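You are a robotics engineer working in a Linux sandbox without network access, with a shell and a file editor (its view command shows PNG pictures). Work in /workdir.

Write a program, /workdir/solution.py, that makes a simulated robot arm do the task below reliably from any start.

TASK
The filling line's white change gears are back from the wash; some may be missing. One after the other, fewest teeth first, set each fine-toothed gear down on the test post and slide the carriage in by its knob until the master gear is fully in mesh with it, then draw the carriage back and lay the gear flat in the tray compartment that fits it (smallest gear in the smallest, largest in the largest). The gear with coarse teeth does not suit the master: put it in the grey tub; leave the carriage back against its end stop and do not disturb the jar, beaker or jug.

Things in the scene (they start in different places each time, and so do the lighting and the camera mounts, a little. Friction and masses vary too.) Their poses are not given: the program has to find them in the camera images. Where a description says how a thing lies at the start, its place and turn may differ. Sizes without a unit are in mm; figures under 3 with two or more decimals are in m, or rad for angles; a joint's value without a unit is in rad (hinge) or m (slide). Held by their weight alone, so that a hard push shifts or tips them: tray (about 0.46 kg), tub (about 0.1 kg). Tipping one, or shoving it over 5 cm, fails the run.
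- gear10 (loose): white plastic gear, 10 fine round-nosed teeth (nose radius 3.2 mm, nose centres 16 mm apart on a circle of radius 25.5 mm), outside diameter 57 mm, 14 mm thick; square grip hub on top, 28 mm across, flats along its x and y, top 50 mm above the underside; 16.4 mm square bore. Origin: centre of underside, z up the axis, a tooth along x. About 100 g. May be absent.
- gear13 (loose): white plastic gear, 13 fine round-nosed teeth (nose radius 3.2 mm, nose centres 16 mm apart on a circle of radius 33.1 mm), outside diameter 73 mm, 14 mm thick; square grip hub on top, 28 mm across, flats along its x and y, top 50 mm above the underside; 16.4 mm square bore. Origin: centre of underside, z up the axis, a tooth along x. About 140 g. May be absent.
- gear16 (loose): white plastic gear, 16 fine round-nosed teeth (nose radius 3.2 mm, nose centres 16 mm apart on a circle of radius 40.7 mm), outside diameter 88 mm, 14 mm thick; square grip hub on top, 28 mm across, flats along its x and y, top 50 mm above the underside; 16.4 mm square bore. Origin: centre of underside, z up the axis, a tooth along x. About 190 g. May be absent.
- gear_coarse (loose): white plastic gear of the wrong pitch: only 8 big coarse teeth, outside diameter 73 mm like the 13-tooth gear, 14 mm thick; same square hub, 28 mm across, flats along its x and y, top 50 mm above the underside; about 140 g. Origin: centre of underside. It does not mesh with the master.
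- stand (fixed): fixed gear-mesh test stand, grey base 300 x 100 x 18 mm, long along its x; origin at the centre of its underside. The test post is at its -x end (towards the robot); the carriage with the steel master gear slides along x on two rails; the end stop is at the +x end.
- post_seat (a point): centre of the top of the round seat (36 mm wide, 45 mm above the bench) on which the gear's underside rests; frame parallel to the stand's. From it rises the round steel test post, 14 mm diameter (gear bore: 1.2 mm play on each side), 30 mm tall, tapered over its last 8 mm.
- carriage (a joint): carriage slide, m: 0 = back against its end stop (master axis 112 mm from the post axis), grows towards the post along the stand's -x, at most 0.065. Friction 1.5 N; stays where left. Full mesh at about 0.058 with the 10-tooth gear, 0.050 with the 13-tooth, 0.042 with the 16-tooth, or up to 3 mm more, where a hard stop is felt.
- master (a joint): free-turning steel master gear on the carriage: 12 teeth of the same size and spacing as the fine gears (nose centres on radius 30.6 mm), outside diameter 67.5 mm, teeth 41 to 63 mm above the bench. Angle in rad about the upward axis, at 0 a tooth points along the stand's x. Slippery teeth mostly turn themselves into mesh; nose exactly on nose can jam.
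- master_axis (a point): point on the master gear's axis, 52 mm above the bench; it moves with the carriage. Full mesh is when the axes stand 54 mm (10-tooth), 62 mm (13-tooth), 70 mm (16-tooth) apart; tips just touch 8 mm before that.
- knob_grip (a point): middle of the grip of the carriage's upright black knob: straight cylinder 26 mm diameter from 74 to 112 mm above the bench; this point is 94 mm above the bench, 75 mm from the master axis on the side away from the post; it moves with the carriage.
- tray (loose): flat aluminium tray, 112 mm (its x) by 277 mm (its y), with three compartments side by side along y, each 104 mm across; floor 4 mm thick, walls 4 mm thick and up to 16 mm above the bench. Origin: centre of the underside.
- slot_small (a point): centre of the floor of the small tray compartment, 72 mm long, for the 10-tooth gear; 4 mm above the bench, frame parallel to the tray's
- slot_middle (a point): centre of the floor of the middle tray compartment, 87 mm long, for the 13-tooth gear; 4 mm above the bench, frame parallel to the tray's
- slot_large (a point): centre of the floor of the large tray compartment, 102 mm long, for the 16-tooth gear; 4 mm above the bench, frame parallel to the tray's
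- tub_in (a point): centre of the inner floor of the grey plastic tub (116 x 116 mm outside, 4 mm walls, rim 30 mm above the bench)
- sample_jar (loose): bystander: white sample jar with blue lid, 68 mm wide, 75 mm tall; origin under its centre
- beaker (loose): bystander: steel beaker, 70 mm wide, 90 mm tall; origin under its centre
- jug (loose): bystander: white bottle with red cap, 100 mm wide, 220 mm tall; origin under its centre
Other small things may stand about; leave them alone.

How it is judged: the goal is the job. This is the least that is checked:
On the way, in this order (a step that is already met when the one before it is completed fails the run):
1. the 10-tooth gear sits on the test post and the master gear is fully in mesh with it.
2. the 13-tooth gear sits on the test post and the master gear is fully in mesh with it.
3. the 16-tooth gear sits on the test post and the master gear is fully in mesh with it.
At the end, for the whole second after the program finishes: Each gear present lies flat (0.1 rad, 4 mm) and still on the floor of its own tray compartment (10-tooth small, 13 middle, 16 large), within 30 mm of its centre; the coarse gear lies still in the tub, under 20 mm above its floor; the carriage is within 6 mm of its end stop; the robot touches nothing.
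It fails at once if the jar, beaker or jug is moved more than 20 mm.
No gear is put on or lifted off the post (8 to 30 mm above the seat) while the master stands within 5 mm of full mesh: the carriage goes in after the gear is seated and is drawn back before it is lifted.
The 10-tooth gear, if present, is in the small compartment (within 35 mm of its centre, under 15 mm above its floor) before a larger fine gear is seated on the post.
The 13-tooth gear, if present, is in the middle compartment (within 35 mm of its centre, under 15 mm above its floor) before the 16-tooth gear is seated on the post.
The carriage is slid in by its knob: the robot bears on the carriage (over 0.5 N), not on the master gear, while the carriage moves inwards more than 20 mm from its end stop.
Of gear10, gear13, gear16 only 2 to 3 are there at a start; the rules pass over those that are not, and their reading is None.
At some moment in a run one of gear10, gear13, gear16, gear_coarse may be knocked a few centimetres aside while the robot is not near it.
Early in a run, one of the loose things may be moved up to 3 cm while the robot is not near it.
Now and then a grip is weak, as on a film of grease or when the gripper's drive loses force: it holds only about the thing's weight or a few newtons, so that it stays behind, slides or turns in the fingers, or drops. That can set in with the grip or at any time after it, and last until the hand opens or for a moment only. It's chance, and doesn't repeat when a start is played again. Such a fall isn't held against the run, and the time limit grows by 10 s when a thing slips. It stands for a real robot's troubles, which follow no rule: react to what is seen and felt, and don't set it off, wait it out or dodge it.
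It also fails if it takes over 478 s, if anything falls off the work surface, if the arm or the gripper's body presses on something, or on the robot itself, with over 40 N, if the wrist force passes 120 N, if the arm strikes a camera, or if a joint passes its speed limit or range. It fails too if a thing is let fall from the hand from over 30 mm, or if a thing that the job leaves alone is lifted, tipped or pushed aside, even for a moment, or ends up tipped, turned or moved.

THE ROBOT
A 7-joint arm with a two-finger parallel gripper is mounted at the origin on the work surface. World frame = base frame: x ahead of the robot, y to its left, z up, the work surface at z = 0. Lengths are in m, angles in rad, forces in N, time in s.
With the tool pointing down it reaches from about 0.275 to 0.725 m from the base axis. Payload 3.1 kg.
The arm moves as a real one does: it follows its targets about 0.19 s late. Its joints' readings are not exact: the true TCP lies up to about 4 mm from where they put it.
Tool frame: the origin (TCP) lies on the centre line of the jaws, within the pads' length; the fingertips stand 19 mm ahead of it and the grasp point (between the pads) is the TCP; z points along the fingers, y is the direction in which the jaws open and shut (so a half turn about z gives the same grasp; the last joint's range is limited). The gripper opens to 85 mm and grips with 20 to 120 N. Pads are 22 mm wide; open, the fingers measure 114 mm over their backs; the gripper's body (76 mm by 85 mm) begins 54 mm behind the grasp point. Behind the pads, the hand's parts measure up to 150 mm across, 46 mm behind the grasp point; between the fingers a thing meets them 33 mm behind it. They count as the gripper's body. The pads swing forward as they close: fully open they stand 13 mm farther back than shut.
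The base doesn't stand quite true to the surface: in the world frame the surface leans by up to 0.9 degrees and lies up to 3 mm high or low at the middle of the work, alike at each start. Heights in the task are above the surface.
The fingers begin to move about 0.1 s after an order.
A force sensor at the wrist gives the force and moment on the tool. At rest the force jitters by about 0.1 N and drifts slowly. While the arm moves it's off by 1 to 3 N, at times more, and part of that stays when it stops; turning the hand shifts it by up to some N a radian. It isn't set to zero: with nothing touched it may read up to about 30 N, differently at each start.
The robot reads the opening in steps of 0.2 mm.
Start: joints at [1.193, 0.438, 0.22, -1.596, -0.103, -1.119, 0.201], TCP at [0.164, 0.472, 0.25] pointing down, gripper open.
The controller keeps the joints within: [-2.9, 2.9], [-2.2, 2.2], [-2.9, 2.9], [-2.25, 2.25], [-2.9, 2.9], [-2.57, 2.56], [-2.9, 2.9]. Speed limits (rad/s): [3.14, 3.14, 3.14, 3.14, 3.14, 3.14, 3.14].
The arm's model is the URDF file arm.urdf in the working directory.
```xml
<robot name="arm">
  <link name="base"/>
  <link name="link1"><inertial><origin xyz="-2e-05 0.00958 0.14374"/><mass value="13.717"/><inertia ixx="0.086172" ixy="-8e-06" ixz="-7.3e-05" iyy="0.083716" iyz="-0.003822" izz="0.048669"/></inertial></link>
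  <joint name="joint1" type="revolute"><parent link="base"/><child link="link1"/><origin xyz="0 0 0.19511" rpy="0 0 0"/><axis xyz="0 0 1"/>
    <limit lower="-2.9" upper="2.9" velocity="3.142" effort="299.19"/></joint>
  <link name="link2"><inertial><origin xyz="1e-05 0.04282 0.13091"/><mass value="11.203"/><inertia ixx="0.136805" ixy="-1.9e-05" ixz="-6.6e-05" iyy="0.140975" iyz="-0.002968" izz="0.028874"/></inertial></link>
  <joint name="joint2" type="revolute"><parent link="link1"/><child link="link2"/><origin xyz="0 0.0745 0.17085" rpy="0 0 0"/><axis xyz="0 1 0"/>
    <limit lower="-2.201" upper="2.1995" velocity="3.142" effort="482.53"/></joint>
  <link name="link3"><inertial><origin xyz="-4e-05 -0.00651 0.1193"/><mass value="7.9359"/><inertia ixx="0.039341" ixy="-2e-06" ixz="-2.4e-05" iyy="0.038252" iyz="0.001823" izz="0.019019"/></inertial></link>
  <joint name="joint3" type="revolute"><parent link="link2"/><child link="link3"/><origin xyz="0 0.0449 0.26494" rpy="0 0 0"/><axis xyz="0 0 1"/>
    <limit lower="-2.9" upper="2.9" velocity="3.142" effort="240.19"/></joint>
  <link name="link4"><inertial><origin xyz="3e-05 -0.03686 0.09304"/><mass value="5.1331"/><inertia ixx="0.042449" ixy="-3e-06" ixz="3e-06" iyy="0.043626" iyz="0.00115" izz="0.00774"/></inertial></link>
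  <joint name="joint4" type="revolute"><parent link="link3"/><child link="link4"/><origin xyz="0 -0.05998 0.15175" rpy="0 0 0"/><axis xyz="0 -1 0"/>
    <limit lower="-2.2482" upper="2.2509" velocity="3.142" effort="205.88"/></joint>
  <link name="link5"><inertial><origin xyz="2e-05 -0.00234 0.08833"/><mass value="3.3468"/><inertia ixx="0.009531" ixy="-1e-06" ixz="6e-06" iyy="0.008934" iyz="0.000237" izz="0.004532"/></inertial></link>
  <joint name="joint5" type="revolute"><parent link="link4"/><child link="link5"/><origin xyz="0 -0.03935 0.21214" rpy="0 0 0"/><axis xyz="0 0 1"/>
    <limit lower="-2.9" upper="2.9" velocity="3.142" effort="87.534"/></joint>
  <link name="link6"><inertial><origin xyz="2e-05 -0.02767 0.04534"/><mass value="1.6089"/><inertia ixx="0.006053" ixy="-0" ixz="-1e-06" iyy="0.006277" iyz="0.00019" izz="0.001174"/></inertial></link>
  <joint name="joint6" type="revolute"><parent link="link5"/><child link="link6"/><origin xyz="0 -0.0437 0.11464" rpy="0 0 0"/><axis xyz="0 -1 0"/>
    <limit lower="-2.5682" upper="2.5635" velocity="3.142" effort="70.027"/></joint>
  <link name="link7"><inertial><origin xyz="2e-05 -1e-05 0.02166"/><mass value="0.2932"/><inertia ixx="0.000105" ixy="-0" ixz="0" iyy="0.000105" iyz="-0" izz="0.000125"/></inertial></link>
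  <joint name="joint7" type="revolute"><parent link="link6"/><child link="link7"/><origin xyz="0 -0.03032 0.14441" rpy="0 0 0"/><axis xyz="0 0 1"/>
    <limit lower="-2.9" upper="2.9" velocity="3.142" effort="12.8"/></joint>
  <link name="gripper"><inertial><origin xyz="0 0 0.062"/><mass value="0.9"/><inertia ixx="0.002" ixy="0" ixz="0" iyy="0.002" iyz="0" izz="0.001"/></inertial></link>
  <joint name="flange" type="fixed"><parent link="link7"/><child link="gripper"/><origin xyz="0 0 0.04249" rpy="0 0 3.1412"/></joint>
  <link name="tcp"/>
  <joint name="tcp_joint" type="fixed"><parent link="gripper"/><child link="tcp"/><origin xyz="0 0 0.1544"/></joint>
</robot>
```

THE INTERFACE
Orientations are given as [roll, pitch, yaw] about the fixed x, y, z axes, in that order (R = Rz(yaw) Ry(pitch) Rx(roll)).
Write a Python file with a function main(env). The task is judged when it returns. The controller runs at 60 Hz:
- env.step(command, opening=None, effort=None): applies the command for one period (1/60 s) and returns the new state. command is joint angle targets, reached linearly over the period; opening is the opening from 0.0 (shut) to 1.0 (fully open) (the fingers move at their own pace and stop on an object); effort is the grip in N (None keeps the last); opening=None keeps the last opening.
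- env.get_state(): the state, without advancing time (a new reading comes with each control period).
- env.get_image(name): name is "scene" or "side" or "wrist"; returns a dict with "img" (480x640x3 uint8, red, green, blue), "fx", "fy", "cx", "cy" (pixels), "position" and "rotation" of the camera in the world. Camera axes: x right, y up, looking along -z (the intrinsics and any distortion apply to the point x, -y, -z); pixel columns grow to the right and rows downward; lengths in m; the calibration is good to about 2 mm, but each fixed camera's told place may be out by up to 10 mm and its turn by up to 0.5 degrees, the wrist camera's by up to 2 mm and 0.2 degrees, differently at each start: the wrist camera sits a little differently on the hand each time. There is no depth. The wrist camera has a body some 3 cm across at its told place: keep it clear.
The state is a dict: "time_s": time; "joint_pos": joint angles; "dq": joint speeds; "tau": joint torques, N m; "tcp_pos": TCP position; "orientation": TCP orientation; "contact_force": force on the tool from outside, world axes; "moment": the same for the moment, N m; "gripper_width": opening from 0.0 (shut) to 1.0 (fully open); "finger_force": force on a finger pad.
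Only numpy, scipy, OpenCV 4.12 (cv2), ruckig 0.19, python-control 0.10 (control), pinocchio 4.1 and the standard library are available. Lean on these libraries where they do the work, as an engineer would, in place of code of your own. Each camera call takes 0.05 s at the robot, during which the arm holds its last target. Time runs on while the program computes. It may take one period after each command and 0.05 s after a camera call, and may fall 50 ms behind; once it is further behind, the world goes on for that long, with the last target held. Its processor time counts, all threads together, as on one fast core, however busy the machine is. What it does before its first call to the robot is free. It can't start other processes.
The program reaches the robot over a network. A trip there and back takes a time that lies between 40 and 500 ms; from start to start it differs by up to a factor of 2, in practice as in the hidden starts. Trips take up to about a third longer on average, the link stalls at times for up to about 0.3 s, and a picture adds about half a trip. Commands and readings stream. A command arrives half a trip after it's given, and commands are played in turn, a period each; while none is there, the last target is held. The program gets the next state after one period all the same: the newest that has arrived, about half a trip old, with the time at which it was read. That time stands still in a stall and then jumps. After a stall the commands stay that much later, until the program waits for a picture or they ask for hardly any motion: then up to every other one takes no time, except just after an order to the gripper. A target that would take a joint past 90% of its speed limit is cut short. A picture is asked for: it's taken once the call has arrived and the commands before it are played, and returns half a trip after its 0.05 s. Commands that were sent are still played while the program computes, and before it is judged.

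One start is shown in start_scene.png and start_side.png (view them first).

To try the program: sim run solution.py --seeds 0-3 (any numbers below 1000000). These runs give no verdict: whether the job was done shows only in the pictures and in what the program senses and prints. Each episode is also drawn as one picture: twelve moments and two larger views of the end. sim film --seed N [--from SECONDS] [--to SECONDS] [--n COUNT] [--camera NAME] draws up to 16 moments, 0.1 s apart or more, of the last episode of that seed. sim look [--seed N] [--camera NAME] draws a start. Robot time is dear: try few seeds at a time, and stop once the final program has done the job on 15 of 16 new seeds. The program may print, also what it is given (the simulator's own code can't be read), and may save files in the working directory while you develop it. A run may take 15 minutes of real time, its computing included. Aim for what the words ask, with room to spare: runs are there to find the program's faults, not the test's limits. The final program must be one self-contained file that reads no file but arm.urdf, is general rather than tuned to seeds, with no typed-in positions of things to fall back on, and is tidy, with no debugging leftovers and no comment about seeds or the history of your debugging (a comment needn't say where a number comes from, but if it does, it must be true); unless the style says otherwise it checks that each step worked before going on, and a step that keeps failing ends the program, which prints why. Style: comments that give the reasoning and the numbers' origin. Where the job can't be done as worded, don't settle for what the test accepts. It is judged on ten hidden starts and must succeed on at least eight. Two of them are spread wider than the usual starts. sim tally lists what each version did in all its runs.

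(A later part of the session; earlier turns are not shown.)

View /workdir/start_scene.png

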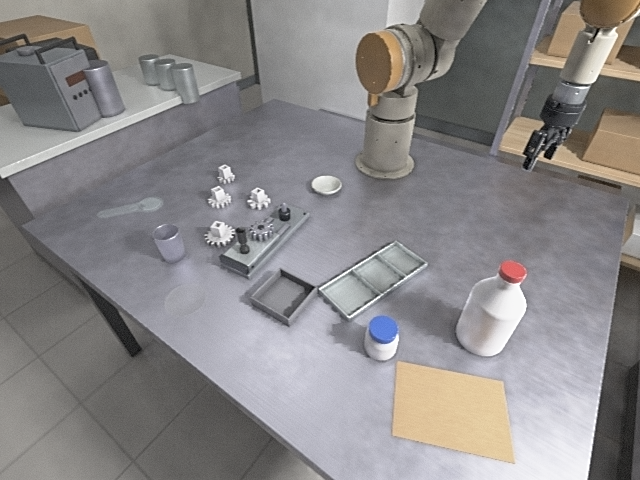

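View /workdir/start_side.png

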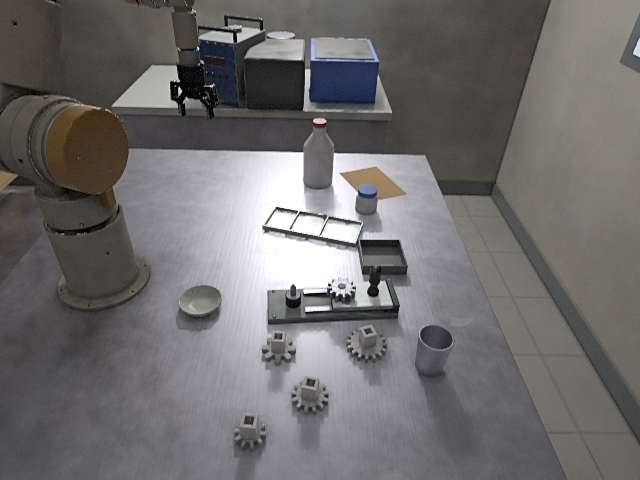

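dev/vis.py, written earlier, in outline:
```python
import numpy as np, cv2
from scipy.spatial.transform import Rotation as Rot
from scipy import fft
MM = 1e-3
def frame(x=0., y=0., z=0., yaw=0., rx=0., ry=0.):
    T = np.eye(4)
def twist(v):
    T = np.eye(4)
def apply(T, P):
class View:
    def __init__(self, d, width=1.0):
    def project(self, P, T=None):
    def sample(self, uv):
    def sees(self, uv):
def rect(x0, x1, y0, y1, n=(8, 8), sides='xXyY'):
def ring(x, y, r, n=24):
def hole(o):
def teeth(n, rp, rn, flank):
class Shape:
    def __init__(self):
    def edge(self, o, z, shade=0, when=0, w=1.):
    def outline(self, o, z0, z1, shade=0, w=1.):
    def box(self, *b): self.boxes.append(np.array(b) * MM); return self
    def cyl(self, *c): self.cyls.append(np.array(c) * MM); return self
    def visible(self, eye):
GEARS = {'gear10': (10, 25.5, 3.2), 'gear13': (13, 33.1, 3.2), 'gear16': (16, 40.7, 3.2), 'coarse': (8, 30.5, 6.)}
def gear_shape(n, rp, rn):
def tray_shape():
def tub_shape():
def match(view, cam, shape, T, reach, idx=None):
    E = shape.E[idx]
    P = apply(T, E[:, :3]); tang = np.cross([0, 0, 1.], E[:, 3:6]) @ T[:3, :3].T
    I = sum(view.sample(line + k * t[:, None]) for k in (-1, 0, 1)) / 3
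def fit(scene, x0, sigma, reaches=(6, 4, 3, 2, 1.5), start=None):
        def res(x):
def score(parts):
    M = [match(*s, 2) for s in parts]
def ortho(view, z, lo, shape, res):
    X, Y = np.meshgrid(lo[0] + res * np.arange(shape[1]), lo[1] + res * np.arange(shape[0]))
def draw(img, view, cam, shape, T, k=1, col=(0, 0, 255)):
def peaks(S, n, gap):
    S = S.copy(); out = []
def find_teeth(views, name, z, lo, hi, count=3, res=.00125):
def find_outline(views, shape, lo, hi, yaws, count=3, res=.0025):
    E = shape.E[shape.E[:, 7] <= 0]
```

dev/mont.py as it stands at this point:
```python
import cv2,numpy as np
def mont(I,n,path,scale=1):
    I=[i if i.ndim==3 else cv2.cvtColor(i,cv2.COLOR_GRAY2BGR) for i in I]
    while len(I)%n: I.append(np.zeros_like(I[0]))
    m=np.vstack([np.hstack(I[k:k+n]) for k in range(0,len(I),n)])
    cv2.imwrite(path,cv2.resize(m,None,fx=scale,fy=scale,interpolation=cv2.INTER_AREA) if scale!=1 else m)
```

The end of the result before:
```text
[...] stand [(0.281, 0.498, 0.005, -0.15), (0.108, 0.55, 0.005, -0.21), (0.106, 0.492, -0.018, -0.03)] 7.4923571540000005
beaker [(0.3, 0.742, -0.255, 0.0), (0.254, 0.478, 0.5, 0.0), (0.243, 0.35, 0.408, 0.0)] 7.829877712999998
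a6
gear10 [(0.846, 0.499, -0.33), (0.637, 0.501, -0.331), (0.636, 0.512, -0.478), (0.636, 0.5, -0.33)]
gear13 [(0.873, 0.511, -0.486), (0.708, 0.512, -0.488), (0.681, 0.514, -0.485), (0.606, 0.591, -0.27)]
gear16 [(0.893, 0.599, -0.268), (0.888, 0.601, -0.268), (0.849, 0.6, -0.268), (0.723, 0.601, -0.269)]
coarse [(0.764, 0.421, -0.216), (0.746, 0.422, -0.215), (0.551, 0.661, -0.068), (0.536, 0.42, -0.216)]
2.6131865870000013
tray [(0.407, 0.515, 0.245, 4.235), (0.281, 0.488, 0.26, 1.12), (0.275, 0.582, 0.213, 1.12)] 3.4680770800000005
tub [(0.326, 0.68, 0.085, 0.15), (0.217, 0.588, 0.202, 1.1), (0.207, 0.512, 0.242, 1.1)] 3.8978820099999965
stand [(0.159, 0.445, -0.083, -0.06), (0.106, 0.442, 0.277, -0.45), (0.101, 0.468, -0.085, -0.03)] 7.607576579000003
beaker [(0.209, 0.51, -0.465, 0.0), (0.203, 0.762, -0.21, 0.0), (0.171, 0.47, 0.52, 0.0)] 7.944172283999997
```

```bash
cd /workdir/dev; cat > t2.py <<'E'
from vis import *
import pickle,time,sys
from mont import *
np.set_printoptions(precision=2,suppress=True,linewidth=200)
det=pickle.load(open('det.pkl','rb')); b,c=stand_shapes()
SH={n:gear_shape(*g) for n,g in GEARS.items()}; SH['tray']=tray_shape(); SH['tub']=tub_shape()
R={}
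for k in det:
    L=pickle.load(open(f'data/{k}.pkl','rb'))[2:]; V=[View(d,d['st']['gripper_width']) for d in L]
    Tt=[]
    View.K1=0;View.FS=1;View.DC=np.zeros(2)
    obj={}
    for n,o in det[k].items():
        if n=='beaker' or (n in GEARS and o[0]<.685): continue
        def parts(n,x):
            T=frame(*x[:4])
            return [(b,T),(c,T@frame(.112-x[4]))] if n=='stand' else [(SH[n],T)]
        vs=[v for v in V if v.sees(v.project(np.array([o[1],o[2],.02])))]
        sc=lambda x:[(v,v.T,s,T) for v in vs for s,T in parts(n,x)]
        N=GEARS[n][0] if n in GEARS else 1
        r=[fit(sc,[o[1],o[2],0,o[3]+2*np.pi*j/N,0],[.005,.005,.003,.05,.005*(n=='stand')]) for j in range(N//np.gcd(N,4))]
        x,s=max(r,key=lambda r:r[1]); obj[n]=x; print(k,n,x[:3]*1e3,x[3:]*[1,1e3],round(s,2),np.array([a[1] for a in r]),len(vs))
    names=list(obj)
    def scene(x):
        View.K1=x[6];View.FS=1+x[7];View.DC=x[8:10]
        out=[]
        for v in V:
            cam=v.T@twist(x[:6])
            for i,n in enumerate(names):
                p=x[13+5*i:18+5*i]; T=frame(p[0],p[1],p[2]+x[10]+x[11]*(p[0]-.5)+x[12]*p[1],p[3],x[12],-x[11])
                if np.abs(v.project(T[:3,3])-[320,200]).max()>380: continue
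                out+=[(v,cam,b,T),(v,cam,c,T@frame(.112-p[4]))] if n=='stand' else [(v,cam,SH[n],T)]
        return out
    x0=np.r_[np.zeros(13),np.concatenate([obj[n]*[1,1,0,1,1] for n in names])]
    for intr in (0,1):
        sg=np.r_[[.002]*3,[.004]*3,np.array([.05,.02,3,3])*intr,.005,.02,.02,np.concatenate([[.005,.005,.0003,.05,.005*(n=='stand')] for n in names])]
        x,s=fit(scene,x0,sg,(6,5,4,3,3,2,2,1.5,1.5)); print('  ',x[:6]*1e3,'k1,f',x[6:8]*100,x[8:10],'plane',x[10:13]*1e3,round(s,3))
    R[k]=(names,x)
    if k=='b2':
        I=[]
        for j in (1,3,6,9):
            v=V[j]; im=cv2.resize(v.rgb[...,::-1],None,fx=2,fy=2,interpolation=cv2.INTER_CUBIC)
            for p in scene(x):
                if p[0] is v: draw(im,*p,k=2)
            I.append(im[:720,150:1180])
        mont(I,2,'m.png')
pickle.dump(R,open('ba.pkl','wb'))
E
OMP_NUM_THREADS=1 python t2.py
```

View /workdir/dev/m.png

```text
b0 gear13 [ 474.32 -273.52   -2.15] [2.29 0.  ] 0.46 [0.37 0.39 0.44 0.37 0.39 0.46 0.38 0.38 0.44 0.39 0.37 0.41 0.41] 5
b0 gear16 [ 335.84 -286.13    0.26] [0.12 0.  ] 0.53 [0.53 0.47 0.45 0.5 ] 2
b0 coarse [ 579.16 -310.31    2.62] [0.87 0.  ] 0.45 [0.31 0.45] 3
b0 tray [475.37 433.93  -0.26] [4.36 0.  ] 0.61 [0.61] 2
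b0 tub [641.63 286.68  -1.77] [1.37 0.  ] 0.6 [0.6] 2
b0 stand [ 454.06 -130.82   -1.95] [-0.18  5.91] 0.37 [0.37] 7
   [-0.58  0.31  0.04  7.56  1.25  5.22] k1,f [0. 0.] [0. 0.] plane [ -0.4  -13.14   4.94] 0.586
   [-0.8   0.22 -0.21  5.49  2.03  5.26] k1,f [0.7  0.18] [0.08 0.98] plane [ -1.63 -11.12   4.11] 0.591
b1 gear10 [ 467.27 -326.03   -1.46] [0.18 0.  ] 0.55 [0.55 0.41 0.42 0.45 0.4 ] 3
b1 gear13 [ 533.52 -416.73   -0.12] [3.52 0.  ] 0.5 [0.43 0.46 0.37 0.4  0.49 0.38 0.39 0.5  0.41 0.39 0.48 0.44 0.37] 2
b1 coarse [ 615.89 -180.93    1.56] [1.16 0.  ] 0.32 [0.24 0.32] 5
b1 tray [485.12 419.21  -2.95] [4.27 0.  ] 0.63 [0.63] 2
b1 tub [645.78  96.51   0.27] [0.02 0.  ] 0.5 [0.5] 2
b1 stand [526.45 -73.82   3.5 ] [0.17 1.83] 0.33 [0.33] 7
   [ 1.32 -0.24 -0.24  5.8   0.85  4.74] k1,f [0. 0.] [0. 0.] plane [-1.18 -2.28  3.34] 0.579
   [ 1.19  0.01 -0.28  1.2  -0.5   4.96] k1,f [-0.38  0.11] [-0.56  2.09] plane [-1.79 -1.62  2.38] 0.582
b2 gear10 [ 534.21 -360.53   -3.77] [2.64 0.  ] 0.56 [0.43 0.46 0.45 0.41 0.56] 3
b2 gear13 [ 376.4  -329.81   -0.92] [2.13 0.  ] 0.61 [0.54 0.59 0.53 0.53 0.61 0.54 0.52 0.59 0.55 0.51 0.56 0.56 0.52] 3
b2 gear16 [ 668.26 -193.68   -0.42] [0.38 0.  ] 0.35 [0.3  0.35 0.32 0.29] 5
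b2 coarse [ 564.95 -262.18   -2.01] [-0.22  0.  ] 0.48 [0.48 0.38] 4
b2 tray [421.98 347.85   0.08] [4.16 0.  ] 0.69 [0.69] 2
b2 tub [588.81 198.39  -0.09] [1.42 0.  ] 0.52 [0.52] 3
b2 stand [453.35 -19.4   -2.71] [-0.14  1.8 ] 0.43 [0.43] 5
   [ 0.32 -0.44 -0.36  6.04 -2.13  2.39] k1,f [0. 0.] [0. 0.] plane [-1.17 -3.68  3.22] 0.597
   [ 0.24 -0.16 -0.4   2.03 -1.58  2.72] k1,f [-0.27  0.18] [0.1  1.91] plane [-1.93 -2.27  2.57] 0.595
b3 gear10 [ 535.68 -288.7    -1.1 ] [1.5 0. ] 0.52 [0.43 0.4  0.52 0.4  0.43] 5
b3 gear16 [ 413.5  -354.86   -1.81] [0.12 0.  ] 0.6 [0.6  0.52 0.51 0.53] 3
b3 coarse [ 407.9  -192.66   -1.55] [1.15 0.  ] 0.51 [0.34 0.51] 6
b3 tray [569.39 337.12  -0.89] [4.2 0. ] 0.67 [0.67] 2
b3 tub [674.45 126.9   -4.21] [0. 0.] 0.52 [0.52] 2
b3 stand [476.81 -37.58  -0.21] [0.02 0.11] 0.39 [0.39] 6
   [0.07 1.26 0.43 6.89 0.45 3.61] k1,f [0. 0.] [0. 0.] plane [ 0.02 -5.93  3.03] 0.617
   [-0.1   1.32  0.22  5.58 -0.66  3.63] k1,f [0.52 0.15] [-0.49  0.97] plane [-1.26 -7.94  2.24] 0.621
b4 gear10 [ 526.07 -251.63   -2.4 ] [2.01 0.  ] 0.5 [0.39 0.4  0.35 0.5  0.36] 4
b4 gear13 [ 407.53 -414.09   -4.21] [2.51 0.  ] 0.59 [0.52 0.54 0.59 0.52 0.52 0.59 0.53 0.51 0.59 0.55 0.52 0.57 0.56] 3
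b4 gear16 [ 565.88 -143.15   -2.88] [0.44 0.  ] 0.55 [0.46 0.55 0.46 0.44] 5
b4 coarse [ 434.54 -283.46   -2.75] [-0.31  0.  ] 0.53 [0.53 0.39] 4
b4 tray [439.99 337.52   0.92] [4.2 0. ] 0.66 [0.66] 2
b4 tub [661.21 191.02  -1.06] [-0.01  0.  ] 0.53 [0.53] 2
b4 stand [497.31   5.71  -0.62] [-0.15  1.03] 0.42 [0.42] 7
   [ 0.26  1.58  0.18  7.48 -0.59  5.06] k1,f [0. 0.] [0. 0.] plane [-1.98 -2.62  3.39] 0.639
   [ 0.14  1.34 -0.1   4.7  -1.55  5.28] k1,f [0.11 0.3 ] [-0.44  1.08] plane [-3.16 -4.47  2.59] 0.642
a6 gear10 [ 500.49 -330.21    0.59] [0.19 0.  ] 0.52 [0.52 0.38 0.41 0.42 0.36] 5
a6 gear13 [ 512.28 -489.01   -2.87] [4.42 0.  ] 0.55 [0.46 0.43 0.47 0.48 0.43 0.45 0.52 0.44 0.44 0.55 0.45 0.43 0.51] 3
a6 gear16 [ 600.79 -267.34    0.49] [1.31 0.  ] 0.53 [0.46 0.45 0.46 0.53] 6
a6 coarse [ 423.27 -216.45    1.08] [1.07 0.  ] 0.5 [0.31 0.5 ] 9
a6 tray [514.9  244.1    0.28] [4.23 0.  ] 0.45 [0.45] 5
a6 tub [680.03  86.27   2.75] [0.14 0.  ] 0.4 [0.4] 4
a6 stand [444.06 -82.43   0.38] [-0.05 -0.57] 0.25 [0.25] 9
   [ 1.2   0.06  0.12  2.67 -5.74  3.3 ] k1,f [0. 0.] [0. 0.] plane [ 0.46 -4.05  5.58] 0.482
   [ 1.21 -0.16 -0.13  3.38 -4.89  3.32] k1,f [0.08 0.35] [ 0.29 -0.27] plane [-0.56 -4.41  4.77] 0.483
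```

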